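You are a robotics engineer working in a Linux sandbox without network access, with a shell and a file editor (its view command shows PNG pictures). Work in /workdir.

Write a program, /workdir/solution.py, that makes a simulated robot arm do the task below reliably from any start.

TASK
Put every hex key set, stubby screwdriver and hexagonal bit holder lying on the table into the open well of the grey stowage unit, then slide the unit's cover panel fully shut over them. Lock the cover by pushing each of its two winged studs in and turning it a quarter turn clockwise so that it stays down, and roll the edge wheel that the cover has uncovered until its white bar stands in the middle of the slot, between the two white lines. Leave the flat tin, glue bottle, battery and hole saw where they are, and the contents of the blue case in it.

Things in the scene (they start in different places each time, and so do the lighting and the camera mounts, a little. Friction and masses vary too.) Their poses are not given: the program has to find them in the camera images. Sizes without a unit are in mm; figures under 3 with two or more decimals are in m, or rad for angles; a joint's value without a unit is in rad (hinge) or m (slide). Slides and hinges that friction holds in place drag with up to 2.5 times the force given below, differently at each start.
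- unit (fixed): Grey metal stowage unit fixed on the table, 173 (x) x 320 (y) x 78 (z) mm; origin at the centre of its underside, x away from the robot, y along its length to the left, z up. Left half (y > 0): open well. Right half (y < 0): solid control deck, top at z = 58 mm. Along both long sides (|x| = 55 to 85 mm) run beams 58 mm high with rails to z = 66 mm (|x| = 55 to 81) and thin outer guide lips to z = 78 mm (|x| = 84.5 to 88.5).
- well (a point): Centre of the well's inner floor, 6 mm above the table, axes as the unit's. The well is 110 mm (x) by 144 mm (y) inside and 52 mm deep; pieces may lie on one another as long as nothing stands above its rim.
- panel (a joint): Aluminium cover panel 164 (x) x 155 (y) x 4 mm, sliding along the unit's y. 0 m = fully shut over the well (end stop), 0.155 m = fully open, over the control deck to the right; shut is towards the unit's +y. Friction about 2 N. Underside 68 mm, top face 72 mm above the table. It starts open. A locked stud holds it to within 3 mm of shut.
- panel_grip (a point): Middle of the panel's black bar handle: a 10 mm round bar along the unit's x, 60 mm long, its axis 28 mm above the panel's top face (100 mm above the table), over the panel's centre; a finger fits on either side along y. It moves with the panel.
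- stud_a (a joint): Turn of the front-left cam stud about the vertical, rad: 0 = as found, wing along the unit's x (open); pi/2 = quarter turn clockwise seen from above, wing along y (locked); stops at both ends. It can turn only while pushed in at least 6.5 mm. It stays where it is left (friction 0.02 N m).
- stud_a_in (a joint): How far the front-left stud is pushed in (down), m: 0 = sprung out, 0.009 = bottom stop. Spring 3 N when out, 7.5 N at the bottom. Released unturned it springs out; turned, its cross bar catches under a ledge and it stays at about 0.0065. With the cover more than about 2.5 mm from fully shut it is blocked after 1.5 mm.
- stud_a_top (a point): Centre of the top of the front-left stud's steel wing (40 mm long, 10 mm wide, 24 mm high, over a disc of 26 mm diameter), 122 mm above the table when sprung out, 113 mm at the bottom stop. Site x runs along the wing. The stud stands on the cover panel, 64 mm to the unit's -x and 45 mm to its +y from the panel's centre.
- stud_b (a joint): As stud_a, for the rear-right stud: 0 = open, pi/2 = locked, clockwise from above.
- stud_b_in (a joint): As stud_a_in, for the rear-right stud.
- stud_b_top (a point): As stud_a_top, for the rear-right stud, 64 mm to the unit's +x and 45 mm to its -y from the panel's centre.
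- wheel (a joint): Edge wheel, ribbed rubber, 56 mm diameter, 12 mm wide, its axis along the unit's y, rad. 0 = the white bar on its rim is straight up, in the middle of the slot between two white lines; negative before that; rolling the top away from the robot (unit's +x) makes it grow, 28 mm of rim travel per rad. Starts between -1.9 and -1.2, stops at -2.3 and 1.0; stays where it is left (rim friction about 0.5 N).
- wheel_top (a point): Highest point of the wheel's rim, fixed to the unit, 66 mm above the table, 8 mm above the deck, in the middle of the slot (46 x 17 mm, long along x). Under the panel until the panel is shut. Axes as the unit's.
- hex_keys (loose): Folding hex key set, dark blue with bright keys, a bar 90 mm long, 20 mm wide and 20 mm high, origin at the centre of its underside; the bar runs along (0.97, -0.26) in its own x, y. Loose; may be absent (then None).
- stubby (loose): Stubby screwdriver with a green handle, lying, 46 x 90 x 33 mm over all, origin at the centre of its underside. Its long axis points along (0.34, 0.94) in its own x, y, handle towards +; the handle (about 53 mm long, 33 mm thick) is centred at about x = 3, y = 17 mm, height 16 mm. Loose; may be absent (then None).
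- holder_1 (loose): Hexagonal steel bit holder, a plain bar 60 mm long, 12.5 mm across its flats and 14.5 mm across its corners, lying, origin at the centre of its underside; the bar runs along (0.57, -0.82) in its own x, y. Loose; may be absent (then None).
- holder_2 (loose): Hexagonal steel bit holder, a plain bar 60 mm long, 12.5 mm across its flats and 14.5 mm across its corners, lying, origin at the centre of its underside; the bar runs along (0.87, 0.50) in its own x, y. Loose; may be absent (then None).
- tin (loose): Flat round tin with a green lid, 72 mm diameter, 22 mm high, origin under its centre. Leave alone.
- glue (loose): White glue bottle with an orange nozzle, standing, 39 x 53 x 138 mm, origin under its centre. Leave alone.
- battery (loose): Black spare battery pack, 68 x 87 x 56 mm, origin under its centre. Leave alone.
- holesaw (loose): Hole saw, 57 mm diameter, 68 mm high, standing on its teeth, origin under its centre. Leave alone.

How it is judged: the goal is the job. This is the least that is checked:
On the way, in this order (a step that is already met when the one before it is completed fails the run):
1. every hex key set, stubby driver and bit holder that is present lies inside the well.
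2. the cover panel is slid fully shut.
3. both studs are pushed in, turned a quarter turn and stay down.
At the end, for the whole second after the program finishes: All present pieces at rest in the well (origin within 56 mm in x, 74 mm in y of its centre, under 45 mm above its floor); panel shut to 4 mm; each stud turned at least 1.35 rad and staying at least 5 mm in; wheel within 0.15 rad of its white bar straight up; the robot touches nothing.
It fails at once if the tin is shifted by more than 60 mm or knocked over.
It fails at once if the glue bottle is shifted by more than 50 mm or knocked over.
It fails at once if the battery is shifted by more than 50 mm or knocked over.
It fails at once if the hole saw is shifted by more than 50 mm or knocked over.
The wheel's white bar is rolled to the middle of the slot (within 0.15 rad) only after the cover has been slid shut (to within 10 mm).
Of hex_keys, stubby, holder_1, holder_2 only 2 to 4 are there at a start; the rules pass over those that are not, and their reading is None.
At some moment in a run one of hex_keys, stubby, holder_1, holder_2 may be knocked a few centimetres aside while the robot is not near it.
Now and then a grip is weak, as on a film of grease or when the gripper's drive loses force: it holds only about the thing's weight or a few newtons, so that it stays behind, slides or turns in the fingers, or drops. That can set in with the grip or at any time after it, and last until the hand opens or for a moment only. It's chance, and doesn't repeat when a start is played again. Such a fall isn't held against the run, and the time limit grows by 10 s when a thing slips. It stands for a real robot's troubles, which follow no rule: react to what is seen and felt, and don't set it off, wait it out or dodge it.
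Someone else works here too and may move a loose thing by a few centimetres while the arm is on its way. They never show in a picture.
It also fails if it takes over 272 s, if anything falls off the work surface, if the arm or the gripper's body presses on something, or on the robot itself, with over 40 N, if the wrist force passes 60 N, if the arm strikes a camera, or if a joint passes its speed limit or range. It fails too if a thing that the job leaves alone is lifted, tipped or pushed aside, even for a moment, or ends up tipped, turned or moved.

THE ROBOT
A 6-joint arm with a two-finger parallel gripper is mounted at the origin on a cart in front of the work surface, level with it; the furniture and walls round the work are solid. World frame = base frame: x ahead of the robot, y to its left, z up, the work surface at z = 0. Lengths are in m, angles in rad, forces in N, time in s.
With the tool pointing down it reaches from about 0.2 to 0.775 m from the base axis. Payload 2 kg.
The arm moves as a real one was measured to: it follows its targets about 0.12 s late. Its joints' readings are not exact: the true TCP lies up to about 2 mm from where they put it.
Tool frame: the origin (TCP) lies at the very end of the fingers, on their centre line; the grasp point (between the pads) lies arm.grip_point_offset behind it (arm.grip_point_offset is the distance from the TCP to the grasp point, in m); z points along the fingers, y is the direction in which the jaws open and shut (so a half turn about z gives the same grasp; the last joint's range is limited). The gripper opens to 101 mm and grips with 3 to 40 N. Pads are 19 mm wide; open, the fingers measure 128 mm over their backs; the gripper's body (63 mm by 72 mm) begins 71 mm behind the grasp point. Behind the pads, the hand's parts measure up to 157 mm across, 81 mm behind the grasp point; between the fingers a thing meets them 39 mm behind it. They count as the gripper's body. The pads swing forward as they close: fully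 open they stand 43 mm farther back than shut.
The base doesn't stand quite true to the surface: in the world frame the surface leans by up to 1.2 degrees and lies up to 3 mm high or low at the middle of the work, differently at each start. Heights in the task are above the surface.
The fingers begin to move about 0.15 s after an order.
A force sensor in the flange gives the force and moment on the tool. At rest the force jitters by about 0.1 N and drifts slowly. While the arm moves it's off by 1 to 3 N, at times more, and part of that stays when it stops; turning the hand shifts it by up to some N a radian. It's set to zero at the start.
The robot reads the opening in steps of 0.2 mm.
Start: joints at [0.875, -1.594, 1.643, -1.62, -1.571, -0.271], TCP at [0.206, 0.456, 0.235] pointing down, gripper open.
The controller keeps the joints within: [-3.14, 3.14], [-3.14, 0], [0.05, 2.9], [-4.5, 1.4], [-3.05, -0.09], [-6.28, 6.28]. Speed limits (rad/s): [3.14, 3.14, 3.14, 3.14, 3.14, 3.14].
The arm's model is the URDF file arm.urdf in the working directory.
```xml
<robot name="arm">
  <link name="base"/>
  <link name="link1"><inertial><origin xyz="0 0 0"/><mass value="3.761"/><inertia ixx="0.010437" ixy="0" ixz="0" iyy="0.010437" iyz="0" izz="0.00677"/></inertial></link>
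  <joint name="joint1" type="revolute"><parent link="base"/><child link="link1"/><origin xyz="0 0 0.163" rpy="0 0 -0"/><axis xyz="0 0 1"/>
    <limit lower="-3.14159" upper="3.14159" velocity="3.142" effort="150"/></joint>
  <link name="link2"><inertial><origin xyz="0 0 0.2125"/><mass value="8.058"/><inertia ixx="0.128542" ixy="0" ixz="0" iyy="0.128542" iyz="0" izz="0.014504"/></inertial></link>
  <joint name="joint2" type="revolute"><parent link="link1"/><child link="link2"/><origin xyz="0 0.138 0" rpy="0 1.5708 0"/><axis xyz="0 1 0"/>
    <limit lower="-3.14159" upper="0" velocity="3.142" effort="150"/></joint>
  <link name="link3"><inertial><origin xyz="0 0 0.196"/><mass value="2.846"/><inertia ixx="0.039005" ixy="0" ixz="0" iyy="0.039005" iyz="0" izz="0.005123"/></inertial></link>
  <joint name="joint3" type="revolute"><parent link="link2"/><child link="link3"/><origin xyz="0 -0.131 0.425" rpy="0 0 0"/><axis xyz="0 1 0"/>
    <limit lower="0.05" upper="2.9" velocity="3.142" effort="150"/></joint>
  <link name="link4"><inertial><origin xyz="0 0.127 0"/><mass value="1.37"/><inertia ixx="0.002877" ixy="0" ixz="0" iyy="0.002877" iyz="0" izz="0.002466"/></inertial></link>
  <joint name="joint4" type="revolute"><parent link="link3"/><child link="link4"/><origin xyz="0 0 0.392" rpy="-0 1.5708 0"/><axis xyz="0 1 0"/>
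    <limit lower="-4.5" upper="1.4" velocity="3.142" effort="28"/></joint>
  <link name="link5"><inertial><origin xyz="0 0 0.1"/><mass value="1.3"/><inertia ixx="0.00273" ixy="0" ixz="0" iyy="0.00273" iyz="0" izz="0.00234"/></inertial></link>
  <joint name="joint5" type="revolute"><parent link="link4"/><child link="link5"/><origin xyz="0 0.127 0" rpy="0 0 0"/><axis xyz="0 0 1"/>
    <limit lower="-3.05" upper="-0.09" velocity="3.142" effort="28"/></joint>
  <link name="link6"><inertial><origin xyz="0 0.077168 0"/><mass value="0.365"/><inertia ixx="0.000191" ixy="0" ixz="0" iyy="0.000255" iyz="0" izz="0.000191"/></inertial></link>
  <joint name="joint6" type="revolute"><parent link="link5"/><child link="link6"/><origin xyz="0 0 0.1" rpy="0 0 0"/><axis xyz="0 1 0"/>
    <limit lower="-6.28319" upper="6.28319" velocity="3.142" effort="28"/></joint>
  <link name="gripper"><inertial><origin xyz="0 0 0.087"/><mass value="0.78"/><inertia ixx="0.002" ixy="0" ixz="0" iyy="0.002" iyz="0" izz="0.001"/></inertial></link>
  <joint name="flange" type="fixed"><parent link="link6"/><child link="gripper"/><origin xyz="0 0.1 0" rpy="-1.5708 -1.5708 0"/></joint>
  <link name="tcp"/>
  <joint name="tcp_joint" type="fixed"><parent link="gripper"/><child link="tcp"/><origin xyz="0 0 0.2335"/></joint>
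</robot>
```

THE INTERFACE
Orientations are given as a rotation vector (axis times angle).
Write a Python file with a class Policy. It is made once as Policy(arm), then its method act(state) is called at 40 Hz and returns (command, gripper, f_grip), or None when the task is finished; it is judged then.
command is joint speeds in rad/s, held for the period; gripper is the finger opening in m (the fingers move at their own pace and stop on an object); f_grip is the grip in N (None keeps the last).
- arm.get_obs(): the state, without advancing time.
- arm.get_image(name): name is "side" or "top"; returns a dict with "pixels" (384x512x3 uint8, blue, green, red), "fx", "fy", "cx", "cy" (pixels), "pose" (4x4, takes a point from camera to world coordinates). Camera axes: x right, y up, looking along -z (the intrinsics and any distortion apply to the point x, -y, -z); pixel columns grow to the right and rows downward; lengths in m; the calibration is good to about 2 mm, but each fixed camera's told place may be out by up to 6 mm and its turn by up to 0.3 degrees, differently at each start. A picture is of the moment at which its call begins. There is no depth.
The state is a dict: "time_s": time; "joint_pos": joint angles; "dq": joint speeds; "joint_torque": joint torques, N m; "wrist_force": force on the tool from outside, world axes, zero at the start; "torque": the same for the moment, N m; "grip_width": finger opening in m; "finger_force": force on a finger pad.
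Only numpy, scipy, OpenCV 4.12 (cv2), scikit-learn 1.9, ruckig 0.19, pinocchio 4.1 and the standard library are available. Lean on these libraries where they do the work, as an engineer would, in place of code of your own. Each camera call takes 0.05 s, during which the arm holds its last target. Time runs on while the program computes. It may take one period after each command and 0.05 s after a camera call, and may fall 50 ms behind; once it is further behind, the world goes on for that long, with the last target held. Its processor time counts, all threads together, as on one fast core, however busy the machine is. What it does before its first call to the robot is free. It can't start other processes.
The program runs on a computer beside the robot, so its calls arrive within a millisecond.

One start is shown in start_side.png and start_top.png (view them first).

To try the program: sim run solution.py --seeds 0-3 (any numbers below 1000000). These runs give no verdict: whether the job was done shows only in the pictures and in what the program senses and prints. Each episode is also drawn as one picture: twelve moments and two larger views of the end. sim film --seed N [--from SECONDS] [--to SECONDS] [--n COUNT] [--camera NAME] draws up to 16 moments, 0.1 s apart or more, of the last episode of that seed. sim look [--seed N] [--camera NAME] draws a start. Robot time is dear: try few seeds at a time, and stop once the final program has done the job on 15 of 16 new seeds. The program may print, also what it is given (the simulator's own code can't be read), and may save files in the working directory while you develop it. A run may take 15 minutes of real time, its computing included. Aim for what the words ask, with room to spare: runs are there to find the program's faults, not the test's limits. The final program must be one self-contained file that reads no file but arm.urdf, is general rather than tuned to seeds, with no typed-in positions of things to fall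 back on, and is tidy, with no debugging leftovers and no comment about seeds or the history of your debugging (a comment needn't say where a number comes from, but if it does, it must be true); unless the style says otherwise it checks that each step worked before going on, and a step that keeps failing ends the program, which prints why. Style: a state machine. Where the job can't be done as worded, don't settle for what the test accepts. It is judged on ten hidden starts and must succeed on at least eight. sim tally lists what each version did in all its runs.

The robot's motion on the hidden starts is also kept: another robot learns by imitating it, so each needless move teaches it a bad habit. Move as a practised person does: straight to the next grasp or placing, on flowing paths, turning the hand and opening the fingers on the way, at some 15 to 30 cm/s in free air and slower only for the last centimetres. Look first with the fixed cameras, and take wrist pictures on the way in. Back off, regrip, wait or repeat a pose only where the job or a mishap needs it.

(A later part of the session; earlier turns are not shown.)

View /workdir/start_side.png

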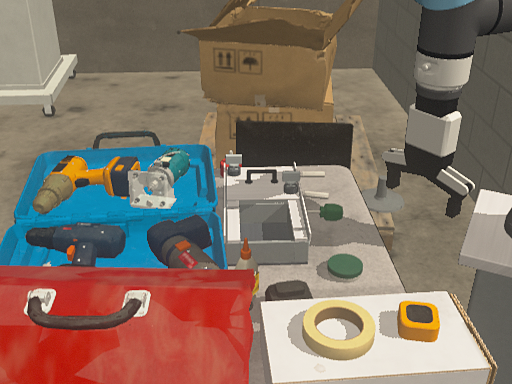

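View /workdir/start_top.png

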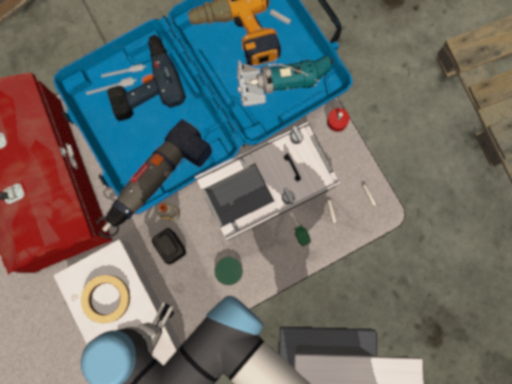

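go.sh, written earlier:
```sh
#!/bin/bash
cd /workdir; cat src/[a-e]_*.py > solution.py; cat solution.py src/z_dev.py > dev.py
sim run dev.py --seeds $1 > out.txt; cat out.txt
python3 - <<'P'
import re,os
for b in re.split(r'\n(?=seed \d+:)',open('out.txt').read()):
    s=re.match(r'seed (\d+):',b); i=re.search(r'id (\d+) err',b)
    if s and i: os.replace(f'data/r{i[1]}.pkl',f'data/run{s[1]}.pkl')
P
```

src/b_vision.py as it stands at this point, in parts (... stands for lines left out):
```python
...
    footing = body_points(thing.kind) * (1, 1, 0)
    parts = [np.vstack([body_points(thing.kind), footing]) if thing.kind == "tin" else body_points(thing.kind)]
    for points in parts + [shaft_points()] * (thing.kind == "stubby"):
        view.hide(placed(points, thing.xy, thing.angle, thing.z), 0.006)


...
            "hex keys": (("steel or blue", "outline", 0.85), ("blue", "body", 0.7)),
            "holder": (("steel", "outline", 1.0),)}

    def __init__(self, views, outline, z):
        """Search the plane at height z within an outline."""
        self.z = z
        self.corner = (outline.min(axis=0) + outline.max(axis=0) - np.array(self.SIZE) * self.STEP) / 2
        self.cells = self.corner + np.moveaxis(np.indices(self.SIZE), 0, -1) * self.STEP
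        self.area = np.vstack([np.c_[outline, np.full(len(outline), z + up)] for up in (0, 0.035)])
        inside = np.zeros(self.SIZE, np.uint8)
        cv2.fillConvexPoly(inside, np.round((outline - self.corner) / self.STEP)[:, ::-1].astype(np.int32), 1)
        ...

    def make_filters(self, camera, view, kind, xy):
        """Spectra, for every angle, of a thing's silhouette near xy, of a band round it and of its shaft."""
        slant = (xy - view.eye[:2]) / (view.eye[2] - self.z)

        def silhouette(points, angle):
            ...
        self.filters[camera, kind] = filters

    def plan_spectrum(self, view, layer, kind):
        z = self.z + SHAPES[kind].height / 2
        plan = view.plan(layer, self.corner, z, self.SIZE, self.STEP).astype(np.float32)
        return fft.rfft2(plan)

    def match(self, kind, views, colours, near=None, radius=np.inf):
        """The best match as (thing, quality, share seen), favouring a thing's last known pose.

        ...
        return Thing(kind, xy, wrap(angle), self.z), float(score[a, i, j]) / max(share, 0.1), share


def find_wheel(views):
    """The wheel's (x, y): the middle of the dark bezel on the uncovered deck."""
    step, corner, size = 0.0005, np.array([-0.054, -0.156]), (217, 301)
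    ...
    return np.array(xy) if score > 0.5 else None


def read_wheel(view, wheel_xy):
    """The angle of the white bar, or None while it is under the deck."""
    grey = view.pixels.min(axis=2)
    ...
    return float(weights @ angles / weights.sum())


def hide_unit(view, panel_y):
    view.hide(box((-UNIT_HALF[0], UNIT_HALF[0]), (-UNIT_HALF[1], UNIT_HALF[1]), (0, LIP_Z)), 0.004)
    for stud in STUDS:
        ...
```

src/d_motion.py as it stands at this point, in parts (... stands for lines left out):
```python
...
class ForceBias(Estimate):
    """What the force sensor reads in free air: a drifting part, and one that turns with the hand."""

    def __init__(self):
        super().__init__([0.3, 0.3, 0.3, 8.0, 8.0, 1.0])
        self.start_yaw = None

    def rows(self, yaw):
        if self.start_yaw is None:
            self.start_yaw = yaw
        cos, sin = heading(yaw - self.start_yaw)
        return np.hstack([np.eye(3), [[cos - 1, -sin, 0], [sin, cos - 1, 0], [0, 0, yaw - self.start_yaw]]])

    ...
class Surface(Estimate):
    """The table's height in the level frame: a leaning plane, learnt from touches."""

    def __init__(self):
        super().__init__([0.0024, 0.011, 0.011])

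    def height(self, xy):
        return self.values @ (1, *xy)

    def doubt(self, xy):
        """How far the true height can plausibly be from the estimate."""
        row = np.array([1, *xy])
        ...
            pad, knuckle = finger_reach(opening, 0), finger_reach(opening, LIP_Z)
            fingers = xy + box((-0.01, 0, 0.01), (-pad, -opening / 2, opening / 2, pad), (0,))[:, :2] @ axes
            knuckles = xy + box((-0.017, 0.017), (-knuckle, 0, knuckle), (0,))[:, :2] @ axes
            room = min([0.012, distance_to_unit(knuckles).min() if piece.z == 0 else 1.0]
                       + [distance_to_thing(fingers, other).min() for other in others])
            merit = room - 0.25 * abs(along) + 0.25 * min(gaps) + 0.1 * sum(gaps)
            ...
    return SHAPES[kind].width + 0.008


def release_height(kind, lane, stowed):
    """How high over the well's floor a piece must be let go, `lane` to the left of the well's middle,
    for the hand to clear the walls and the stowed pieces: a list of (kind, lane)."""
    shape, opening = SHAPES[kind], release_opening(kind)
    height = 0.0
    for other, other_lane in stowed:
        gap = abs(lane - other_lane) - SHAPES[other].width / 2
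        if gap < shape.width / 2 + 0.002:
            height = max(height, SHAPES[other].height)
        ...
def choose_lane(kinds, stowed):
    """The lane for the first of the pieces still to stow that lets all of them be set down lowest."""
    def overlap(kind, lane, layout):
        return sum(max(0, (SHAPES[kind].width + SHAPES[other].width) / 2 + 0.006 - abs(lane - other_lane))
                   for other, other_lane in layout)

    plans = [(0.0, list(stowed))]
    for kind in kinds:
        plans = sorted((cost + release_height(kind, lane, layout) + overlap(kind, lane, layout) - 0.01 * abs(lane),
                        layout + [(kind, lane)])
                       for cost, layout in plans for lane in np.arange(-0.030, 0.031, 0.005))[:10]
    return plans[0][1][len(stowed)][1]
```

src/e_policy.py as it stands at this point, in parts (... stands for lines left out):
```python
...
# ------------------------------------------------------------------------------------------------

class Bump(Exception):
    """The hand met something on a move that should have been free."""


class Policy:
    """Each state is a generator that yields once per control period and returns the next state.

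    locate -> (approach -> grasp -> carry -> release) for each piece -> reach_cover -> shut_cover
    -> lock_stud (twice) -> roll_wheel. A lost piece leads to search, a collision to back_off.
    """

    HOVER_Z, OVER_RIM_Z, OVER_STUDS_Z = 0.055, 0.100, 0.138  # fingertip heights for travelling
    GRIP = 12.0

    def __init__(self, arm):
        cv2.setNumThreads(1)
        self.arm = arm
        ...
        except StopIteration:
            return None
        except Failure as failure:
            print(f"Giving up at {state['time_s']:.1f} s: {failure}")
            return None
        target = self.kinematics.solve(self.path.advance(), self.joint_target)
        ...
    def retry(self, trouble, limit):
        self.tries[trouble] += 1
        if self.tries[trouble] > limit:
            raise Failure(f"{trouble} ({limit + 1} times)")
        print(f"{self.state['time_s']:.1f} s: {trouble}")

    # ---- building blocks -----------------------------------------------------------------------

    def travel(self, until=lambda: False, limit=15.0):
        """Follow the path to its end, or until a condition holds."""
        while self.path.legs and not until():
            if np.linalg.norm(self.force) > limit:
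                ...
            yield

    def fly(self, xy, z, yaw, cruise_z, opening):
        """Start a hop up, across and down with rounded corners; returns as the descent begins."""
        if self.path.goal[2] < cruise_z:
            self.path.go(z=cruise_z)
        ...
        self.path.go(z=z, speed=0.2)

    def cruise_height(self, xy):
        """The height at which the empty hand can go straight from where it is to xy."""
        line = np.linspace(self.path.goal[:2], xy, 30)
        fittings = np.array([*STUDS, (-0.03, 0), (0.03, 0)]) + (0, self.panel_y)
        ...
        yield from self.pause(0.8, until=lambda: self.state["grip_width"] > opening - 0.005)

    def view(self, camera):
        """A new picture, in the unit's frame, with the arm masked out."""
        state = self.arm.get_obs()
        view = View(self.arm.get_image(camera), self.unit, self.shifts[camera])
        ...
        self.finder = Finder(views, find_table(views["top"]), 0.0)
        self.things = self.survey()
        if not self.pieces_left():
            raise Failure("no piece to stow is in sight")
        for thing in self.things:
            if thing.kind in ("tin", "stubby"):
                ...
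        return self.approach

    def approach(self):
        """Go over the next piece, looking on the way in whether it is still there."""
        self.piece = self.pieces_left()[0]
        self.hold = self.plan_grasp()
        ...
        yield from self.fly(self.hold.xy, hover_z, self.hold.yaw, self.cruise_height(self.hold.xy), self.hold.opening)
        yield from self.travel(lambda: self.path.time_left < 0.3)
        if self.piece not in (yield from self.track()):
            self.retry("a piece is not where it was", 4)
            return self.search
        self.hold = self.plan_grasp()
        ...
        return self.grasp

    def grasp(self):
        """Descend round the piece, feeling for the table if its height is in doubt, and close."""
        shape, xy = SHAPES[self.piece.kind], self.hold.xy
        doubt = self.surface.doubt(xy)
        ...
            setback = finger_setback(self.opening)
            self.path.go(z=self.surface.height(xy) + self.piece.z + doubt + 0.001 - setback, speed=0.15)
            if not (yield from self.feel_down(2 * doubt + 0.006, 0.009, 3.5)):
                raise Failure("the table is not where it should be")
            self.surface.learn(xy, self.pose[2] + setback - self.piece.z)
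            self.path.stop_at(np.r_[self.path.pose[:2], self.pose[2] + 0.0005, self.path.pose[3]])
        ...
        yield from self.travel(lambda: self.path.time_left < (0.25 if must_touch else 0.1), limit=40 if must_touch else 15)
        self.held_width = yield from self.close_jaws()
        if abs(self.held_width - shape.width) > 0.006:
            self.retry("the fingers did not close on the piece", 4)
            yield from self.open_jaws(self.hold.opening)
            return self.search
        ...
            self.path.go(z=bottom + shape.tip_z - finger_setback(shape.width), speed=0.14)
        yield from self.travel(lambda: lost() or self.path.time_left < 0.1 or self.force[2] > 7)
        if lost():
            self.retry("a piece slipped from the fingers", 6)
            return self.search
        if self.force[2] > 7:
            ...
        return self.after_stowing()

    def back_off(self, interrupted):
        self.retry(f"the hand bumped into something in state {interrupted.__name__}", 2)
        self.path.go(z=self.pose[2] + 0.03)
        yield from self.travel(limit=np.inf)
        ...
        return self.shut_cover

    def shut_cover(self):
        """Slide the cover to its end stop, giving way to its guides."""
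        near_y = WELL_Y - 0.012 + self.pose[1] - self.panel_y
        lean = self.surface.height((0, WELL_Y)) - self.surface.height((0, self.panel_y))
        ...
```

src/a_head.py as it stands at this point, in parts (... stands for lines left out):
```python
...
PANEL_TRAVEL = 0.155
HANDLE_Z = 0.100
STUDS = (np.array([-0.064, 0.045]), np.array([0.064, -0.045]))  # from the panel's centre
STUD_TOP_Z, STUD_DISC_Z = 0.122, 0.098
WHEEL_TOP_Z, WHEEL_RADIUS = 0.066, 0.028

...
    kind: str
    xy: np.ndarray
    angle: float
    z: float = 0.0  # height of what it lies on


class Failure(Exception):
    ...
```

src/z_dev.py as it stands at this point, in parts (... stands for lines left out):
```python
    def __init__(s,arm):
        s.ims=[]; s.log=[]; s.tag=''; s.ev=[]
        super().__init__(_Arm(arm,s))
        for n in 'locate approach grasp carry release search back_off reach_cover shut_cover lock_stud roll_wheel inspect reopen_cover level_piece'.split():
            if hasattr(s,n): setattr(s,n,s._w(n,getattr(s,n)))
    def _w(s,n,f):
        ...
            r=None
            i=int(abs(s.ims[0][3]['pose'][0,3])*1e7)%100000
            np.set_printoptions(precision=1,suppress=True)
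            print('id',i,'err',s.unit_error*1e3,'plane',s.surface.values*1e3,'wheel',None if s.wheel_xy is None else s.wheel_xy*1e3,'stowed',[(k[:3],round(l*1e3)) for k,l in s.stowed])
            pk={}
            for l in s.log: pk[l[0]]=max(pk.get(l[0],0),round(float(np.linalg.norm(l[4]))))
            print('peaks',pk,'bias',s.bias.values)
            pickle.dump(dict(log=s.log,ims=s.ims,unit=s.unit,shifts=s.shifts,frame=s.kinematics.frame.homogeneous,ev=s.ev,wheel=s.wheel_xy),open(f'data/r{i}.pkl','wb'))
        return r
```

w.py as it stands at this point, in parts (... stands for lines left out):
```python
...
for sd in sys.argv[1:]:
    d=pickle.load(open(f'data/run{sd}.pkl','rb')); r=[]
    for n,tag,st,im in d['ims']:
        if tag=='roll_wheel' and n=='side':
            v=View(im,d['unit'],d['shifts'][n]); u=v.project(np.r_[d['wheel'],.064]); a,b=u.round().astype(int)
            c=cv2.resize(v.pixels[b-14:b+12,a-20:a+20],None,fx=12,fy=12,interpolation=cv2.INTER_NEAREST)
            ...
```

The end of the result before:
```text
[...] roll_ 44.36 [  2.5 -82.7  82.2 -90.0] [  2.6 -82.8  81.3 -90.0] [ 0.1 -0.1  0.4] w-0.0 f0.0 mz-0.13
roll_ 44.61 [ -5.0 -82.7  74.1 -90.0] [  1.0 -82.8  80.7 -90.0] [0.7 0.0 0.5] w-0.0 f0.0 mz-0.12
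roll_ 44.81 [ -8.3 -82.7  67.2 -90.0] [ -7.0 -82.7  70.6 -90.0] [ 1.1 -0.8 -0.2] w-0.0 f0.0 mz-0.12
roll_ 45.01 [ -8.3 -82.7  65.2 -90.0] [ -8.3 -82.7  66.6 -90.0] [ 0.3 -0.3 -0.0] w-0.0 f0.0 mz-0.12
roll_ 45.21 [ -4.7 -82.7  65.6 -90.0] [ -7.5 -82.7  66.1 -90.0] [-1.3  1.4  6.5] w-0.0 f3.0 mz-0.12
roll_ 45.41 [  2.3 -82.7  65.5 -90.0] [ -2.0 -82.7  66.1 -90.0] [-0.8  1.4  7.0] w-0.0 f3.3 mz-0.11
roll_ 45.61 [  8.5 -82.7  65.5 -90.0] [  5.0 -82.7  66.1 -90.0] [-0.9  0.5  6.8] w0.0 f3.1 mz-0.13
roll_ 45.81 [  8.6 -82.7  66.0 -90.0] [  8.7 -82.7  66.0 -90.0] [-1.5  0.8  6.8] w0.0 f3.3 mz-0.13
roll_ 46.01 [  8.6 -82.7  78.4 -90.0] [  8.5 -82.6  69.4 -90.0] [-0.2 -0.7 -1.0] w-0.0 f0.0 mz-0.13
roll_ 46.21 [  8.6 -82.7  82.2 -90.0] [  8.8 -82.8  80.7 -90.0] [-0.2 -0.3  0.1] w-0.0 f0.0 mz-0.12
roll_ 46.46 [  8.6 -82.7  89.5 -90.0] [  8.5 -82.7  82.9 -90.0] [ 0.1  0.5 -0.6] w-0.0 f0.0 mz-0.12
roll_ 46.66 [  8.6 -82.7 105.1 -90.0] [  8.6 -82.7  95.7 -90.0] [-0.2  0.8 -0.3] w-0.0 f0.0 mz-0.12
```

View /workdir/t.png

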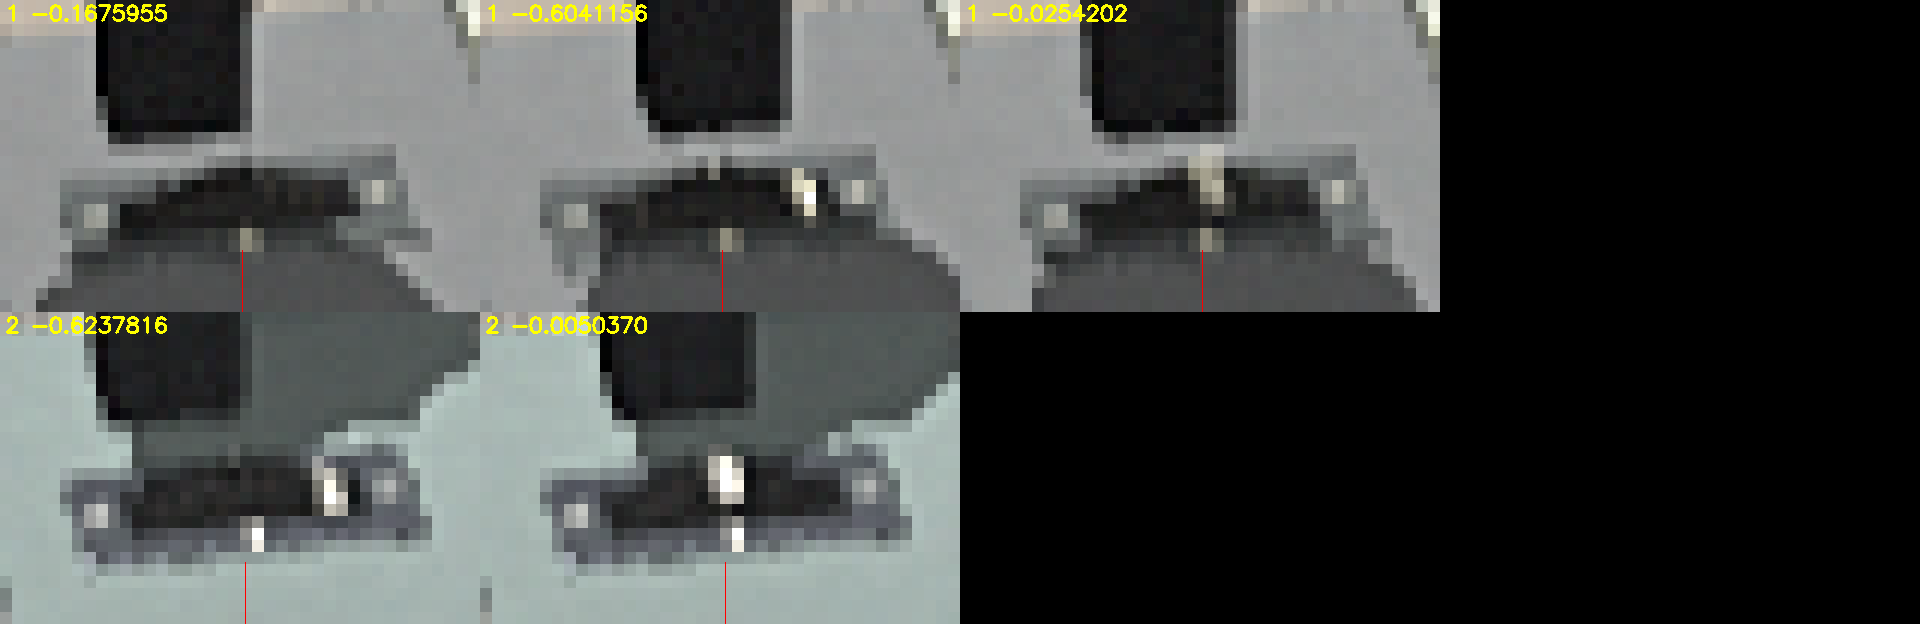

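```bash
cd /workdir; python3 - <<'E'
s=open('src/b_vision.py').read()
a=s.index('def read_wheel'); b=s.index('def hide_unit')
s=s[:a]+'''def bright_mark(view, lines, places, contrast):
    """The place of the brightest of some lines of points, or None if none stands out."""
    profile = view.sample(view.pixels[..., 2], view.project(lines)).mean(axis=1)
    profile -= np.median(profile)
    k = profile.argmax()
    if profile[k] < contrast:
        return None
    weights = np.maximum(profile - 0.3 * profile[k], 0) * (abs(places - places[k]) < 0.005)
    return float(weights @ places / weights.sum())


def read_wheel(view, wheel_xy):
    """The white bar's angle from the white lines, or None while the bar is under the deck."""
    xs = np.arange(-0.007, 0.0071, 0.0005)
    bezel = np.array([box((x,), (0.011, 0.0125, 0.014), (DECK_Z + 0.001,)) for x in xs]) + (*wheel_xy, 0)
    line_x = bright_mark(view, bezel, xs, 15) or 0.0
    angles = np.arange(-0.72, 0.721, 0.02)
    rim = np.array([box((WHEEL_RADIUS * np.sin(angle),), np.linspace(0.001, 0.005, 5),
                        (WHEEL_RADIUS * (np.cos(angle) - 1),)) for angle in angles])
    # The line is only a pixel wide, so its reading is averaged with the bezel's.
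    arc = bright_mark(view, rim + (wheel_xy[0] + 0.6 * line_x, wheel_xy[1], WHEEL_TOP_Z), WHEEL_RADIUS * angles, 25)
    return None if arc is None else arc / WHEEL_RADIUS


def changes(view, first_view, xs, ys, z):
    """Points of a rectangle at height z that look different than in the first picture."""
    points = box(np.arange(*xs, 0.002), np.arange(*ys, 0.002), (z,))
    difference = cv2.absdiff(view.pixels, first_view.pixels).max(axis=2)
    return points[view.sample(difference, view.project(points)) > 22, :2]


'''+s[b:]
s=s.replace('''    def match(self, kind''','''    def shows(self, thing, view):
        """The share of a thing's length that the view would show."""
        shape = SHAPES[thing.kind]
        spine = box(np.linspace(-shape.back, shape.back, 9), (0,), (shape.height / 2,))
        return view.sample(view.visible, view.project(placed(spine, thing.xy, thing.angle, self.z))).mean()

    def match(self, kind''')
open('src/b_vision.py','w').write(s)
s=open('src/d_motion.py').read()
s=s.replace('''    def __init__(self):
        super().__init__([0.0024, 0.011, 0.011])
''','''    def __init__(self, normal):
        """Start from the lean that the cameras see."""
        super().__init__([0.0026, 0.007, 0.007])
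        self.values[1:] = -normal[:2]
''')
s=s.replace('''    def __init__(self):
        super().__init__([0.3, 0.3, 0.3, 8.0, 8.0, 1.0])
        self.start_yaw = None

    def rows(self, yaw):
        if self.start_yaw is None:
            self.start_yaw = yaw
''','''    def __init__(self, start_yaw):
        super().__init__([0.3, 0.3, 0.3, 8.0, 8.0, 1.0])
        self.start_yaw = start_yaw

    def rows(self, yaw):
''')
open('src/d_motion.py','w').write(s)
E
cat > src/e_policy.py <<'E'
# ------------------------------------------------------------------------------------------------
# The job
# ------------------------------------------------------------------------------------------------

class Bump(Exception):
    """The hand met something on a move that should have been free."""


class Policy:
    """Each state is a generator that yields once per control period and returns the next state.

    locate
    approach -> grasp -> carry -> lower -> release     for each piece
    reach_cover -> shut_cover
    reach_stud -> press_stud -> turn_stud              for each stud
    reach_wheel -> roll_wheel -> check_wheel           until the bar is in the middle

    Mishaps lead through find_dropped, search, sweep_rim, reopen_cover or back_off.
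    """

    HOVER_Z, OVER_RIM_Z, OVER_STUDS_Z = 0.055, 0.100, 0.142  # fingertip heights for travelling
    GRIP = 12.0

    def __init__(self, arm):
        cv2.setNumThreads(1)
        self.arm = arm
        self.kinematics = Kinematics()
        self.tries = Counter()
        self.machine = self.run()

        # The hand: what is sensed and what is ordered.
        self.state = self.pose = self.force = None
        self.bias = ForceBias(0.0)
        self.path = self.home = self.joint_target = None
        self.opening = 0.101

        # The scene.
        self.unit = self.shifts = self.panel_y = self.surface = self.finder = self.first_view = None
        self.unit_error = np.zeros(2)  # where the hand finds the unit, less where the cameras did
        self.things = []  # on the table
        self.stowed = []  # (kind, lane) of the pieces in the well; lane is None if one fell in
        self.studs = list(STUDS)  # still to lock
        self.wheel_xy = self.wheel_z = None

        # The step in hand.
        self.piece = self.hold = self.held_width = self.lane = self.on_rim = None
        self.just_searched = False
        self.stroke = 0.033  # at first a little less than the wheel can need

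    def act(self, state):
        self.sense(state)
        try:
            next(self.machine)
        except StopIteration:
            return None
        except Failure as failure:
            print(f"Giving up at {state['time_s']:.1f} s: {failure}")
            return None
        target = self.kinematics.solve(self.path.advance(), self.joint_target)
        speeds = np.clip((target - self.joint_target) / DT, -2.6, 2.6)
        self.joint_target = self.joint_target + speeds * DT
        return speeds, self.opening, self.GRIP

    def sense(self, state):
        self.state = state
        self.pose = self.kinematics.pose(np.array(state["joint_pos"]))
        self.force = self.kinematics.frame.rotation.T @ state["wrist_force"] - self.bias.at(self.pose[3])

    @property
    def width(self):
        return self.state["grip_width"]

    def run(self):
        step = self.locate
        while step:
            try:
                step = yield from step()
            except Bump:
                step = yield from self.back_off(step)

    def retry(self, trouble, limit):
        """Note a step that went wrong, and give up once it has done so more than `limit` times."""
        self.tries[trouble] += 1
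        if self.tries[trouble] > limit:
            raise Failure(f"{trouble} ({limit + 1} times)")
        print(f"{self.state['time_s']:.1f} s: {trouble}")

    # ---- moving and feeling --------------------------------------------------------------------

    def travel(self, until=lambda: False, limit=12.0):
        """Follow the path to its end, or until a condition holds."""
        while self.path.legs and not until():
            if np.linalg.norm(self.force) > limit:
                self.path.stop_at(self.pose)
                raise Bump
            if self.pose[2] > self.HOVER_Z and np.linalg.norm(self.force) < 5:
                self.bias.learn(self.pose[3], self.force + self.bias.at(self.pose[3]))
            yield

    def pause(self, seconds, until=lambda: False):
        for _ in range(round(seconds / DT)):
            if until():
                return
            yield

    def fly(self, xy, z, yaw, cruise_z, opening):
        """Start a hop up, across and down with rounded corners; returns as the descent begins."""
        if self.path.goal[2] < cruise_z:
            self.path.go(z=cruise_z)
        yield from self.travel(lambda: self.path.pose[2] > cruise_z - 0.025, limit=20.0)
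        self.path.go(xy, max(z, cruise_z), yaw)
        self.opening = opening
        yield from self.travel(lambda: self.path.way_left < 0.030)
        self.path.go(z=z, speed=0.2)

    def cruise_height(self, xy):
        """The height at which the empty hand can go straight from where it is to xy."""
        line = np.linspace(self.path.goal[:2], xy, 30)
        fittings = np.array([*STUDS, (-0.03, 0), (0.03, 0)]) + (0, self.panel_y)
        if np.linalg.norm(line[:, None] - fittings, axis=-1).min() < 0.058:
            return self.OVER_STUDS_Z
        return self.OVER_RIM_Z if distance_to_unit(line).min() < 0.025 else self.HOVER_Z + 0.015

    def feel_down(self, lowest, speed, force):
        """Let the path finish, then creep down; says whether the force rose above height `lowest`."""
        yield from self.travel(lambda: self.path.time_left <= 2 * DT or self.force[2] > force + 2)
        while self.force[2] < force:
            if self.path.pose[2] < lowest:
                return False
            self.path.shift(z=-speed * DT)
            yield
        self.path.stop_at(np.r_[self.path.pose[:2], self.pose[2], self.path.pose[3]])
        return True

    def close_jaws(self, expected):
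        """Close until the fingers stop; says whether they did so on something of the expected width."""
        self.opening = 0.0
        widths = []
        for _ in range(round(1.5 / DT)):
            widths.append(self.width)
            if len(widths) > 9 and widths[-3] - widths[-1] < 0.0005:
                break
            if self.force[2] > 12:  # the fingers swing forward as they close
                self.path.shift(z=0.0003)
            yield
        return abs(self.width - expected) < 0.003 + 0.1 * expected

    def open_jaws(self, opening):
        self.opening = opening
        yield from self.pause(0.8, until=lambda: self.width > opening - 0.005)

    # ---- looking -------------------------------------------------------------------------------

    def view(self, camera):
        """A new picture, in the unit's frame, with the arm masked out."""
        state = self.arm.get_obs()
        view = View(self.arm.get_image(camera), self.unit, self.shifts[camera])
        self.kinematics.hide_arm(view, np.array(state["joint_pos"]), state["grip_width"])
        return view

    def table_views(self, cameras):
        views, colours = {}, {}
        for camera in cameras:
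            view = self.view(camera)
            view.confine(self.finder.area)
            hide_unit(view, self.panel_y)
            colours[camera] = table_colours(view)
            if colours[camera]:
                views[camera] = view
        return views, colours

    def survey(self):
        """List all the things that the cameras together show on the table."""
        views, colours = self.table_views(("top", "side"))
        self.things = []
        for kind in ("tin", "stubby", "hex keys", "holder", "holder") if views else ():
            thing, quality, seen = self.finder.match(kind, views, colours)
            if quality > 0.3 and seen > 0.75:
                self.things.append(thing)
                for view in views.values():
                    hide_thing(view, thing)
            yield

    def track(self):
        """Follow known things that have moved, with the side camera; returns those that are gone."""
        views, colours = self.table_views(("side",))
        gone = []
        for thing in sorted(self.things if views else (),
                            key=lambda t: (list(SHAPES).index(t.kind), t is not self.piece)):
            match, quality, seen = self.finder.match(thing.kind, views, colours, thing, 0.085)
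            if quality > 0.3 and seen > 0.2:
                if differs(match, thing):
                    thing.xy, thing.angle = match.xy, match.angle
            elif self.finder.shows(thing, views["side"]) > 0.45:
                gone.append(thing)
            hide_thing(views["side"], thing)
            yield
        return gone

    # ---- states: stowing the pieces ------------------------------------------------------------

    def pieces_left(self):
        return sorted((thing for thing in self.things if thing.kind != "tin"),
                      key=lambda t: (STOWING_ORDER.index(t.kind), np.linalg.norm(t.xy - self.pose[:2])))

    def next_piece(self):
        return self.approach if self.pieces_left() else self.reach_cover

    def plan_grasp(self):
        self.hold = choose_grasp(self.piece, [thing for thing in self.things if thing is not self.piece])

    def dropped(self):
        return self.width < self.held_width - 0.006

    def locate(self):
        """Find the unit, the table and the things on it."""
        images = {camera: self.arm.get_image(camera) for camera in ("top", "side")}
        self.unit, self.panel_y, self.shifts = find_unit(images)
        rim = self.unit @ (0, 0, PANEL_Z, 1)
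        yaw = np.arctan2(self.unit[1, 0], self.unit[0, 0])
        self.kinematics.frame = pin.SE3(transform((rim[0], rim[1], 0), (yaw, 0, 0)))
        self.surface = Surface(self.kinematics.frame.rotation.T @ self.unit[:3, 2])
        self.joint_target = np.array(self.state["joint_pos"])
        self.home = self.kinematics.pose(self.joint_target)
        self.path, self.bias = Path(self.home), ForceBias(self.home[3])

        views = {camera: View(image, self.unit, self.shifts[camera]) for camera, image in images.items()}
        self.first_view = views["top"]
        self.finder = Finder(views, find_table(views["top"]))
        yield from self.survey()
        if not self.pieces_left():
            raise Failure("no piece to stow is in sight")
        for thing in self.things:
            if thing.kind in ("tin", "stubby"):
                self.finder.make_filters("side", views["side"], thing.kind, thing.xy)
        return self.approach

    def approach(self):
        """Go over the next piece, looking on the way in whether it is still there."""
        self.piece = self.pieces_left()[0]
        self.plan_grasp()
        xy = self.hold.xy
        yield from self.fly(xy, self.HOVER_Z, self.hold.yaw, self.cruise_height(xy), self.hold.opening)
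        yield from self.travel(lambda: self.path.time_left < 0.3)
        if self.piece in (yield from self.track()) and not self.just_searched:
            self.retry("a piece is not where it was", 4)
            return self.search
        self.just_searched = False
        self.plan_grasp()
        self.opening = self.hold.opening
        self.path.go(self.hold.xy, yaw=self.hold.yaw)
        yield from self.travel(lambda: self.path.way_left < 0.008 and self.path.time_left < 0.2)
        return self.grasp

    def grasp(self):
        """Descend round the piece, feeling for the table if its height is in doubt, and close."""
        shape, xy = SHAPES[self.piece.kind], self.hold.xy
        doubt, setback = self.surface.doubt(xy), finger_setback(self.opening)
        must_touch = doubt > shape.tip_z
        if must_touch:
            table_z = self.surface.height(xy) - setback
            self.path.go(z=table_z + doubt, speed=0.15)
            if not (yield from self.feel_down(table_z - doubt - 0.008, 0.010, 3.5)):
                raise Failure("the table is not where it should be")
            if self.pose[2] > table_z + doubt + 0.003:
                raise Bump
            self.surface.learn(xy, self.pose[2] + setback)
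            self.path.shift(z=0.0005)
        self.path.go(z=self.surface.height(xy) + shape.tip_z - finger_setback(shape.width), speed=0.15)
        if must_touch:
            yield from self.pause(0.1)
        else:
            yield from self.travel(lambda: self.path.time_left < 0.1)
        if not (yield from self.close_jaws(shape.width)):
            self.retry("the fingers did not close on the piece", 4)
            yield from self.open_jaws(self.hold.opening)
            return self.search
        self.held_width = self.width
        return self.carry

    def carry(self):
        """Lift, go along the table until level with a free lane of the well, and cross the rail."""
        shape, start = SHAPES[self.piece.kind], self.path.goal
        self.path.go(z=self.OVER_RIM_Z + 0.01)
        yield
        waiting = [piece.kind for piece in self.pieces_left() if piece is not self.piece]
        self.lane = choose_lane([self.piece.kind] + waiting, self.stowed)
        place = np.array([-self.hold.middle, WELL_Y + self.lane])
        yield from self.travel(lambda: self.dropped() or self.path.pose[2] > 0.040)
        if not self.dropped() and start[1] < place[1] - 0.03:
            clear_x = place[0] - UNIT_HALF[0] - (shape.back + shape.front) / 2 - 0.012
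            if start[0] > clear_x + 0.015:
                self.path.go((clear_x, start[1]))
                yield from self.travel(lambda: self.path.way_left < 0.01)
            self.path.go((min(start[0], clear_x), place[1]), yaw=0.0)
        yield from self.travel(lambda: self.dropped() or (self.path.pose[2] > 0.085 and self.path.way_left < 0.07))
        if not self.dropped():
            self.path.go(place, yaw=0.0)
            yield from self.travel(lambda: self.dropped() or self.path.way_left < 0.025)
        return self.find_dropped if self.dropped() else self.lower

    def lower(self):
        """Go down briskly while the fingers are above all that is in the well, then by feel."""
        shape, xy = SHAPES[self.piece.kind], self.path.goal[:2]
        floor_z = self.surface.height(xy) + FLOOR_Z - finger_setback(shape.width)
        margin = np.clip(0.7 * self.surface.doubt(xy), 0.002, 0.005)
        lowest = floor_z + release_height(self.piece.kind, self.lane, self.stowed) + shape.tip_z + margin
        clear_z = floor_z + max((SHAPES[kind].height for kind, _ in self.stowed), default=0.0) + margin + 0.002
        self.path.go(z=max(lowest, clear_z), speed=0.14)
        touched = yield from self.feel_down(lowest + 0.001, 0.015, 4.5)
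        if self.dropped():
            return self.find_dropped
        if touched and self.pose[2] > max(lowest, clear_z) + 0.008:
            self.retry("a piece met something before it was down in the well", 3)
            yield from self.open_jaws(release_opening(self.piece.kind))
            return self.search
        return self.release

    def release(self):
        self.things.remove(self.piece)
        self.stowed.append((self.piece.kind, self.lane))
        self.opening = release_opening(self.piece.kind)
        yield from self.pause(0.1)
        yield from self.track()
        yield from self.open_jaws(self.opening)
        return self.next_piece()

    # ---- states: mishaps -----------------------------------------------------------------------

    def find_dropped(self):
        """Look for a piece that left the fingers, first below the place where it did."""
        self.retry("a piece slipped from the fingers", 8)
        self.piece.xy, self.piece.angle = self.pose[:2], self.piece.angle + self.pose[3] - self.hold.yaw
        if distance_to_unit(self.piece.xy) < 0.02:
            return self.search
        self.opening = self.hold.opening
        yield from self.travel()
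        yield from self.pause(0.15)
        return self.search if self.piece in (yield from self.track()) else self.approach

    def search(self):
        """Draw the arm back to where it stood for the first picture and account for every piece."""
        missing = Counter(piece.kind for piece in self.pieces_left())
        yield from self.fly(self.home[:2], self.home[2], self.home[3], self.OVER_STUDS_Z, self.opening)
        yield from self.travel()
        yield from self.pause(0.15)
        view = self.view("top")
        self.on_rim = find_on_rim(view, self.first_view)
        if self.on_rim is not None:
            self.retry("a piece lies on the well's rim", 3)
            return self.sweep_rim
        yield from self.survey()
        missing -= Counter(piece.kind for piece in self.pieces_left())
        self.stowed += [(kind, None) for kind in missing.elements()]
        if missing and not well_holds(view, self.first_view, [kind for kind, _ in self.stowed]):
            raise Failure(f"the {next(iter(missing))} is neither on the table nor in the well")
        self.just_searched = True
        return self.next_piece()

    def sweep_rim(self):
        """Push a piece off the rim into the well with the closed fingertips."""
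        offset = self.on_rim - (0, WELL_Y)
        axis = np.argmax(abs(offset) - WELL_HALF)
        start, end = self.on_rim.copy(), self.on_rim.copy()
        start[axis] += np.sign(offset[axis]) * 0.030
        end[axis] += np.sign(offset[axis]) * (WELL_HALF[axis] - 0.006) - offset[axis]
        z = self.surface.height(start) + LIP_Z + 0.004
        yield from self.fly(start, z, 0.0, self.OVER_STUDS_Z, 0.0)
        yield from self.travel(lambda: self.path.time_left < 0.1)
        self.path.go(end, speed=0.04)
        yield from self.travel()
        return self.search

    def reopen_cover(self):
        """Slide the blocked cover back, to see what is in its way."""
        self.retry("the cover is blocked", 2)
        self.panel_y = WELL_Y - PANEL_TRAVEL + 0.012
        self.path.go((self.path.goal[0], self.panel_y), speed=0.15)
        yield from self.travel(limit=25.0)
        yield from self.open_jaws(0.024)
        return self.search

    def back_off(self, interrupted):
        """Rise clear after a collision; returns the state to go on from."""
        self.retry(f"the hand bumped into something in state {interrupted.__name__}", 2)
        self.path.go(z=self.pose[2] + 0.03, speed=0.1)
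        yield from self.travel(limit=np.inf)
        return {self.approach: self.search, self.grasp: self.search, self.sweep_rim: self.search,
                self.lower: self.carry, self.press_stud: self.reach_stud, self.turn_stud: self.reach_stud,
                self.roll_wheel: self.reach_wheel}.get(interrupted, interrupted)

    # ---- states: the cover ---------------------------------------------------------------------

    def reach_cover(self):
        """Take hold of the cover's handle, with a last look at the table."""
        xy = np.array([0.0, self.panel_y])
        z = self.surface.height(xy) + HANDLE_Z - 0.014
        if np.linalg.norm(self.pose[:3] - (*xy, z)) > 0.03:
            yield from self.fly(xy, z, 0.0, self.OVER_STUDS_Z - 0.012, 0.042)
        yield from self.travel(lambda: self.path.time_left < 0.1)
        self.opening = 0.0
        yield
        yield from self.survey()
        if self.pieces_left():
            self.retry("a piece still lies on the table", 3)
            yield from self.open_jaws(0.042)
            return self.approach
        if not (yield from self.close_jaws(0.010)):
            self.retry("the fingers did not close on the handle", 2)
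            yield from self.open_jaws(0.042)
            return self.reach_cover
        return self.shut_cover

    def shut_cover(self):
        """Slide the cover to its end stop, giving way to its guides."""
        lean = self.surface.height((0, WELL_Y)) - self.surface.height((0, self.panel_y))
        self.path.go((self.path.goal[0], max(WELL_Y - 0.013, self.panel_y)), self.path.goal[2] + lean, speed=0.15)
        while -self.force[1] < (14 if self.path.legs else 10):
            if self.width > 0.015:
                return (yield from self.regrip_cover())
            if self.pose[1] > WELL_Y + 0.02:
                raise Failure("the cover does not reach its stop")
            creep = 0.02 if self.path.time_left < 0.15 else 0.0
            self.path.shift(*(DT * np.array([2e-4 * self.force[0], creep, 2e-4 * self.force[2]])))
            yield
        stop_y = self.pose[1] - (self.width - 0.008) / 2
        self.path.stop_at(np.r_[self.path.pose[0], self.pose[1] + 0.0003, self.path.pose[2:]])
        if stop_y < WELL_Y - 0.013:
            return self.reopen_cover
        self.panel_y, self.unit_error[1] = WELL_Y, stop_y - WELL_Y
        yield from self.open_jaws(0.024)
        return self.reach_stud

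    def regrip_cover(self):
        """The handle has prised the fingers apart: centre them on it again."""
        self.retry("the grip on the handle gave way", 4)
        self.path.stop_at(self.pose)
        yield from self.pause(0.25)
        self.panel_y = self.pose[1] - max(self.width - 0.010, 0.0) / 2
        yield from self.open_jaws(max(self.width, 0.024) + 0.008)
        self.path.go((self.path.goal[0], self.panel_y))
        return self.reach_cover

    # ---- states: the studs ---------------------------------------------------------------------

    def stud_xy(self):
        return self.studs[0] + (0, WELL_Y) + self.unit_error

    def reach_stud(self):
        """Come down over the next stud with its wing between the fingers."""
        xy = self.stud_xy()
        yield from self.fly(xy, self.surface.height(xy) + STUD_DISC_Z + 0.002, 0.0, self.OVER_STUDS_Z, 0.027)
        yield from self.travel(lambda: self.path.pose[2] < STUD_TOP_Z - 0.004)
        self.opening = 0.017
        yield from self.travel(lambda: self.path.time_left < 0.1)
        if self.wheel_xy is None:
            self.wheel_xy = find_wheel(self.view("top"))
        return self.press_stud

    def press_stud(self):
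        """Push the stud's disc down to its bottom stop with the fingertips."""
        xy = self.stud_xy()
        bottom_z = self.surface.height(xy) + STUD_DISC_Z - STUD_TRAVEL
        if not (yield from self.feel_down(bottom_z - 0.010, 0.016, 11.5)):
            raise Failure("there is no stud under the fingers")
        tips_z = self.pose[2] + finger_setback(self.width)
        if tips_z > bottom_z + max(self.surface.doubt(xy), 0.005) and not self.tries["a stud does not go in"]:
            self.retry("a stud does not go in", 1)
            return self.reach_cover
        self.surface.learn(xy, tips_z - STUD_DISC_Z + STUD_TRAVEL)
        return self.turn_stud

    def turn_stud(self):
        """Grip the wing and turn it to its stop, letting the stud's axis lead the hand."""
        if not (yield from self.close_jaws(0.010)):
            return (yield from self.regrip_stud())
        start, firm_width = self.pose, min(self.width, 0.010)
        self.path.go(yaw=-np.pi / 2 - 0.03, speed=0.2)
        for _ in range(round((self.path.time_left + 0.15) / DT)):
            self.path.shift(*(6e-4 * DT * self.force[:2]))
            yield
            if self.width > firm_width + 0.002:
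                return (yield from self.regrip_stud())
        if abs(start[3]) < 0.1:  # the jaws centre the hand across the wing: in y before, in x after
            self.unit_error += (self.pose[0], start[1]) - self.stud_xy()

        yield from self.open_jaws(0.021)
        bottom_z = self.pose[2]
        self.path.go(z=self.OVER_STUDS_Z)
        yield from self.travel(lambda: self.pose[2] > bottom_z + 0.0045, limit=20.0)
        if self.state["finger_force"] > 0.8:
            self.retry("a stud follows the fingers up", 2)
            self.path.stop_at(self.pose)
            self.opening = 0.017
            return self.press_stud
        self.studs.pop(0)
        return self.reach_stud if self.studs else self.reach_wheel

    def regrip_stud(self):
        """The wing has prised the fingers apart: turn back to it and press again."""
        self.retry("a stud's wing did not follow the hand", 4)
        self.path.stop_at(np.r_[self.path.pose[:3], self.pose[3]])
        yield from self.pause(0.2)
        lag = np.clip((self.width - 0.0095) / 0.017, 0.0, 0.8)
        yield from self.open_jaws(max(self.width, 0.016) + 0.006)
        self.path.go(yaw=min(self.pose[3] + lag, 0.0))
        yield from self.travel(limit=25.0)
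        self.opening = 0.017
        yield from self.pause(0.3)
        return self.press_stud

    # ---- states: the wheel ---------------------------------------------------------------------

    def stroke_end(self, sign):
        return self.wheel_xy + self.unit_error + (sign * self.stroke / 2, 0)

    def reach_wheel(self):
        if self.wheel_xy is None:
            raise Failure("the wheel is not in sight on the deck")
        xy = self.stroke_end(-1)
        self.wheel_z = self.surface.height(xy) + WHEEL_TOP_Z
        z = self.wheel_z + min(self.surface.doubt(xy), 0.003)
        yield from self.fly(xy, z, -np.pi / 2, self.OVER_STUDS_Z - 0.005, 0.0)
        return self.roll_wheel

    def roll_wheel(self):
        """Draw the flat of the closed fingertips over the rim under a light, steady load."""
        if not (yield from self.feel_down(self.wheel_z - 0.006, 0.012, 3.5)):
            raise Failure("there is no wheel under the fingers")
        self.path.shift(z=-0.0004)
        self.path.go(self.stroke_end(1), speed=0.04)
        heights = []
        for _ in range(round(self.path.time_left / DT) + 3):
            self.path.shift(z=2.5e-4 * DT * (self.force[2] - 8))
            heights.append(self.pose[2])
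            yield
        self.wheel_z = max(heights)
        return self.check_wheel

    def check_wheel(self):
        """Lift the fingers to see the white bar, and set up another stroke if it needs one."""
        self.path.go(z=self.wheel_z + 0.018)
        yield from self.travel(limit=25.0)
        angle = read_wheel(self.view("side"), self.wheel_xy)
        if angle is not None and abs(angle) < 0.06:
            self.path.go(z=self.wheel_z + 0.035)
            yield from self.travel()
            yield from self.pause(0.1)
            return None
        self.tries["wheel strokes"] += 1
        if self.tries["wheel strokes"] > 6:
            raise Failure("the wheel's white bar does not come to the middle")
        self.stroke = 0.020 if angle is None else -angle * WHEEL_RADIUS
        self.path.go(self.stroke_end(-1))
        yield from self.travel(lambda: self.path.way_left < 0.015)
        self.path.go(z=self.wheel_z + 0.001)
        return self.roll_wheel
E
python3 - <<'E'
s=open('/workdir/src/b_vision.py').read()
a=s.index('def find_wheel'); b=s.index('def bright_mark')
s=s[:a]+'''def find_wheel(view):
    """The wheel's (x, y): the middle of the dark bezel on the uncovered deck, or None."""
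    step, corner, size, half = 0.0005, np.array([-0.054, -0.156]), (217, 301), np.array([80, 50])
    x, y = np.mgrid[-half[0]:half[0] + 1, -half[1]:half[1] + 1] * step
    bezel = (abs(x) < 0.033) & (abs(y) < 0.0175)
    template = cv2.GaussianBlur((~bezel).astype(np.float32), (0, 0), 4)
    plan = view.plan(view.pixels[..., 1].astype(np.float32), corner, DECK_Z + 0.001, size, step)
    _, score, _, cell = cv2.minMaxLoc(cv2.matchTemplate(plan, template, cv2.TM_CCOEFF_NORMED))
    return corner + (cell[::-1] + half) * step if score > 0.4 else None


'''+s[b:]
s=s.replace('''def hide_unit(view''','''def find_on_rim(view, first_view):
    """The outermost point of a piece that lies on a rail beside the well, or None."""
    for side in (-1, 1):
        xs = sorted((side * (WELL_HALF[0] + 0.005), side * (UNIT_HALF[0] + 0.04)))
        points = changes(view, first_view, xs, (WELL_Y - 0.05, UNIT_HALF[1]), LIP_Z)
        on_rail = points[abs(points[:, 0]) < UNIT_HALF[0] - 0.006]
        if len(on_rail) > 12:
            y = np.median(on_rail[:, 1])
            return np.array([side * abs(points[abs(points[:, 1] - y) < 0.012, 0]).max(initial=0), y])
    return None


def well_holds(view, first_view, kinds):
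    """Whether enough has appeared in the well to be these pieces, allowing for some overlap."""
    area = sum(2 * SHAPES[kind].back * SHAPES[kind].width for kind in kinds)
    xs, ys = (-WELL_HALF[0], WELL_HALF[0]), (WELL_Y - WELL_HALF[1], WELL_Y + WELL_HALF[1])
    return len(changes(view, first_view, xs, ys, DECK_Z)) * 0.002 ** 2 > 0.55 * area


def differs(match, thing):
    """Whether the side camera's match is further from a known pose than that camera's own error."""
    turn_error = {"tin": np.inf, "stubby": 0.6}.get(thing.kind, 0.25)
    return abs(match.xy - thing.xy).max() > 0.010 or abs(wrap(match.angle - thing.angle, np.pi)) > turn_error


def hide_unit(view''')
# table-only finder
s=s.replace('''    def __init__(self, views, outline, z):
        """Search the plane at height z within an outline."""
        self.z = z
''','''    def __init__(self, views, outline):
        """Search the table within an outline."""
''').replace("np.full(len(outline), z + up)] for up in","np.full(len(outline), z)] for z in").replace("(view.eye[2] - self.z)","view.eye[2]").replace("        z = self.z + SHAPES[kind].height / 2\n","").replace("view.plan(layer, self.corner, z, self.SIZE","view.plan(layer, self.corner, SHAPES[kind].height / 2, self.SIZE").replace(", self.z)",")").replace(", thing.z)",")")
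open('/workdir/src/b_vision.py','w').write(s)
s=open('/workdir/src/a_head.py').read()
s=s.replace("    z: float = 0.0  # height of what it lies on\n","").replace("STUD_TOP_Z, STUD_DISC_Z = 0.122, 0.098","STUD_TOP_Z, STUD_DISC_Z, STUD_TRAVEL = 0.122, 0.098, 0.009")
open('/workdir/src/a_head.py','w').write(s)
s=open('/workdir/src/d_motion.py').read()
s=s.replace(" if piece.z == 0 else 1.0","")
s=s.replace("        gap = abs(lane - other_lane) - SHAPES","        gap = lane_distance(lane, other_lane) - SHAPES").replace("+ 0.006 - abs(lane - other_lane))","+ 0.006 - lane_distance(lane, other_lane))")
s=s.replace("def release_height(",'''def lane_distance(lane, other_lane):
    """A piece that fell into the well has no lane and may lie under any."""
    return 0.0 if other_lane is None else abs(lane - other_lane)


def release_height(''')
s=s.replace('''        plans = sorted((cost + release_height(kind, lane, layout) + overlap(kind, lane, layout) - 0.01 * abs(lane),
                        layout + [(kind, lane)])
                       for cost, layout in plans for lane in np.arange(-0.030, 0.031, 0.005))[:10]
''','''        plans = [(cost + release_height(kind, lane, layout) + overlap(kind, lane, layout) - 0.01 * abs(lane),
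                  layout + [(kind, lane)]) for cost, layout in plans for lane in np.arange(-0.030, 0.031, 0.005)]
        plans = sorted(plans, key=lambda plan: plan[0])[:10]
''')
open('/workdir/src/d_motion.py','w').write(s)
s=open('/workdir/src/z_dev.py').read()
s=s.replace("roll_wheel inspect reopen_cover level_piece","roll_wheel lower find_dropped sweep_rim reopen_cover reach_stud press_stud turn_stud reach_wheel check_wheel")
s=s.replace("round(l*1e3))","l and round(l*1e3))").replace("print('peaks',pk,'bias',s.bias.values)","print('peaks',{k:v for k,v in pk.items() if v>8},'vis',s.unit[2,3]*1e3//.1/10,-(s.kinematics.frame.rotation.T@s.unit[:3,2])[:2]*1e3,'angles',ANG)")
s=s.replace("_P=Policy","""_P=Policy
ANG=[]
_rw=read_wheel
def read_wheel(*a):
    r=_rw(*a); ANG.append(r and round(r,3)); return r""")
open('/workdir/src/z_dev.py','w').write(s)
E
sed -i "s/tag=='roll_wheel'/tag in('roll_wheel','check_wheel')/" w.py
./go.sh 3-6
```

```text
seed 3: ran (49.35 s, 0.5 s of it while the program computed)
  peaks (forces smoothed over 0.04 s; joint_speed as a share of its limit): {'wrist_N': 16.44, 'joint_speed': 0.56}
  printed:
    id 32316 err [2.5 3.9] plane [-0.  26.4 -4.1] wheel [ -1. -80.] stowed [('hol', -25), ('hol', 20), ('hex', -5), ('stu', 25)]
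    peaks {'grasp': 16, 'reach_cover': 17, 'shut_cover': 14, 'turn_stud': 20, 'roll_wheel': 13} vis 1.5 [ 14.4 -14. ] angles [-0.079, 0.008]
seed 4: ran (47.21 s, 0.51 s of it while the program computed)
  peaks (forces smoothed over 0.04 s; joint_speed as a share of its limit): {'wrist_N': 19.27, 'joint_speed': 0.55}
  printed:
    id 80294 err [ 3.3 -2.4] plane [ 4.9 -4.7  5.5] wheel [ -1. -79.] stowed [('hol', -25), ('hol', 20), ('hex', -5), ('stu', 25)]
    peaks {'grasp': 16, 'reach_cover': 10, 'shut_cover': 16, 'turn_stud': 22, 'roll_wheel': 11} vis 0.5 [-1.   4.3] angles [-0.347, 0.016]
seed 5: ran (45.43 s, 0.47 s of it while the program computed)
  peaks (forces smoothed over 0.04 s; joint_speed as a share of its limit): {'wrist_N': 19.23, 'joint_speed': 0.56}
  printed:
    20.1 s: a piece met something before it was down in the well
    id 67253 err [2.1 0.9] plane [ 2.  11.9  8.2] wheel [ -1.5 -79. ] stowed [('hol', 25), ('hol', -25), ('stu', None)]
    peaks {'grasp': 21, 'lower': 22, 'reach_cover': 9, 'shut_cover': 14, 'press_stud': 11, 'turn_stud': 22, 'roll_wheel': 14} vis -0.1 [6.8 2.6] angles [-0.414, -0.001]
seed 6: ran (49.35 s, 0.47 s of it while the program computed)
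  peaks (forces smoothed over 0.04 s; joint_speed as a share of its limit): {'wrist_N': 18.28, 'joint_speed': 0.56}; upsets: ['hex_keys knocked at 23.5 s']
  printed:
    id 41459 err [ 0.6 -0.9] plane [ 4.7 -1.3  9.1] wheel [ -1.  -78.5] stowed [('hol', -25), ('hol', 20), ('hex', -5), ('stu', 25)]
    peaks {'grasp': 23, 'release': 18, 'reach_cover': 11, 'shut_cover': 15, 'turn_stud': 20, 'roll_wheel': 11} vis 5.0 [ 3.3 -3.4] angles [-0.66, -0.014]
seed 3 drawn, picture: /workdir/pics/film_30_3.png
seed 4 drawn, picture: /workdir/pics/film_30_4.png
seed 5 drawn, picture: /workdir/pics/film_30_5.png
seed 6 drawn, picture: /workdir/pics/film_30_6.png
4 run
```

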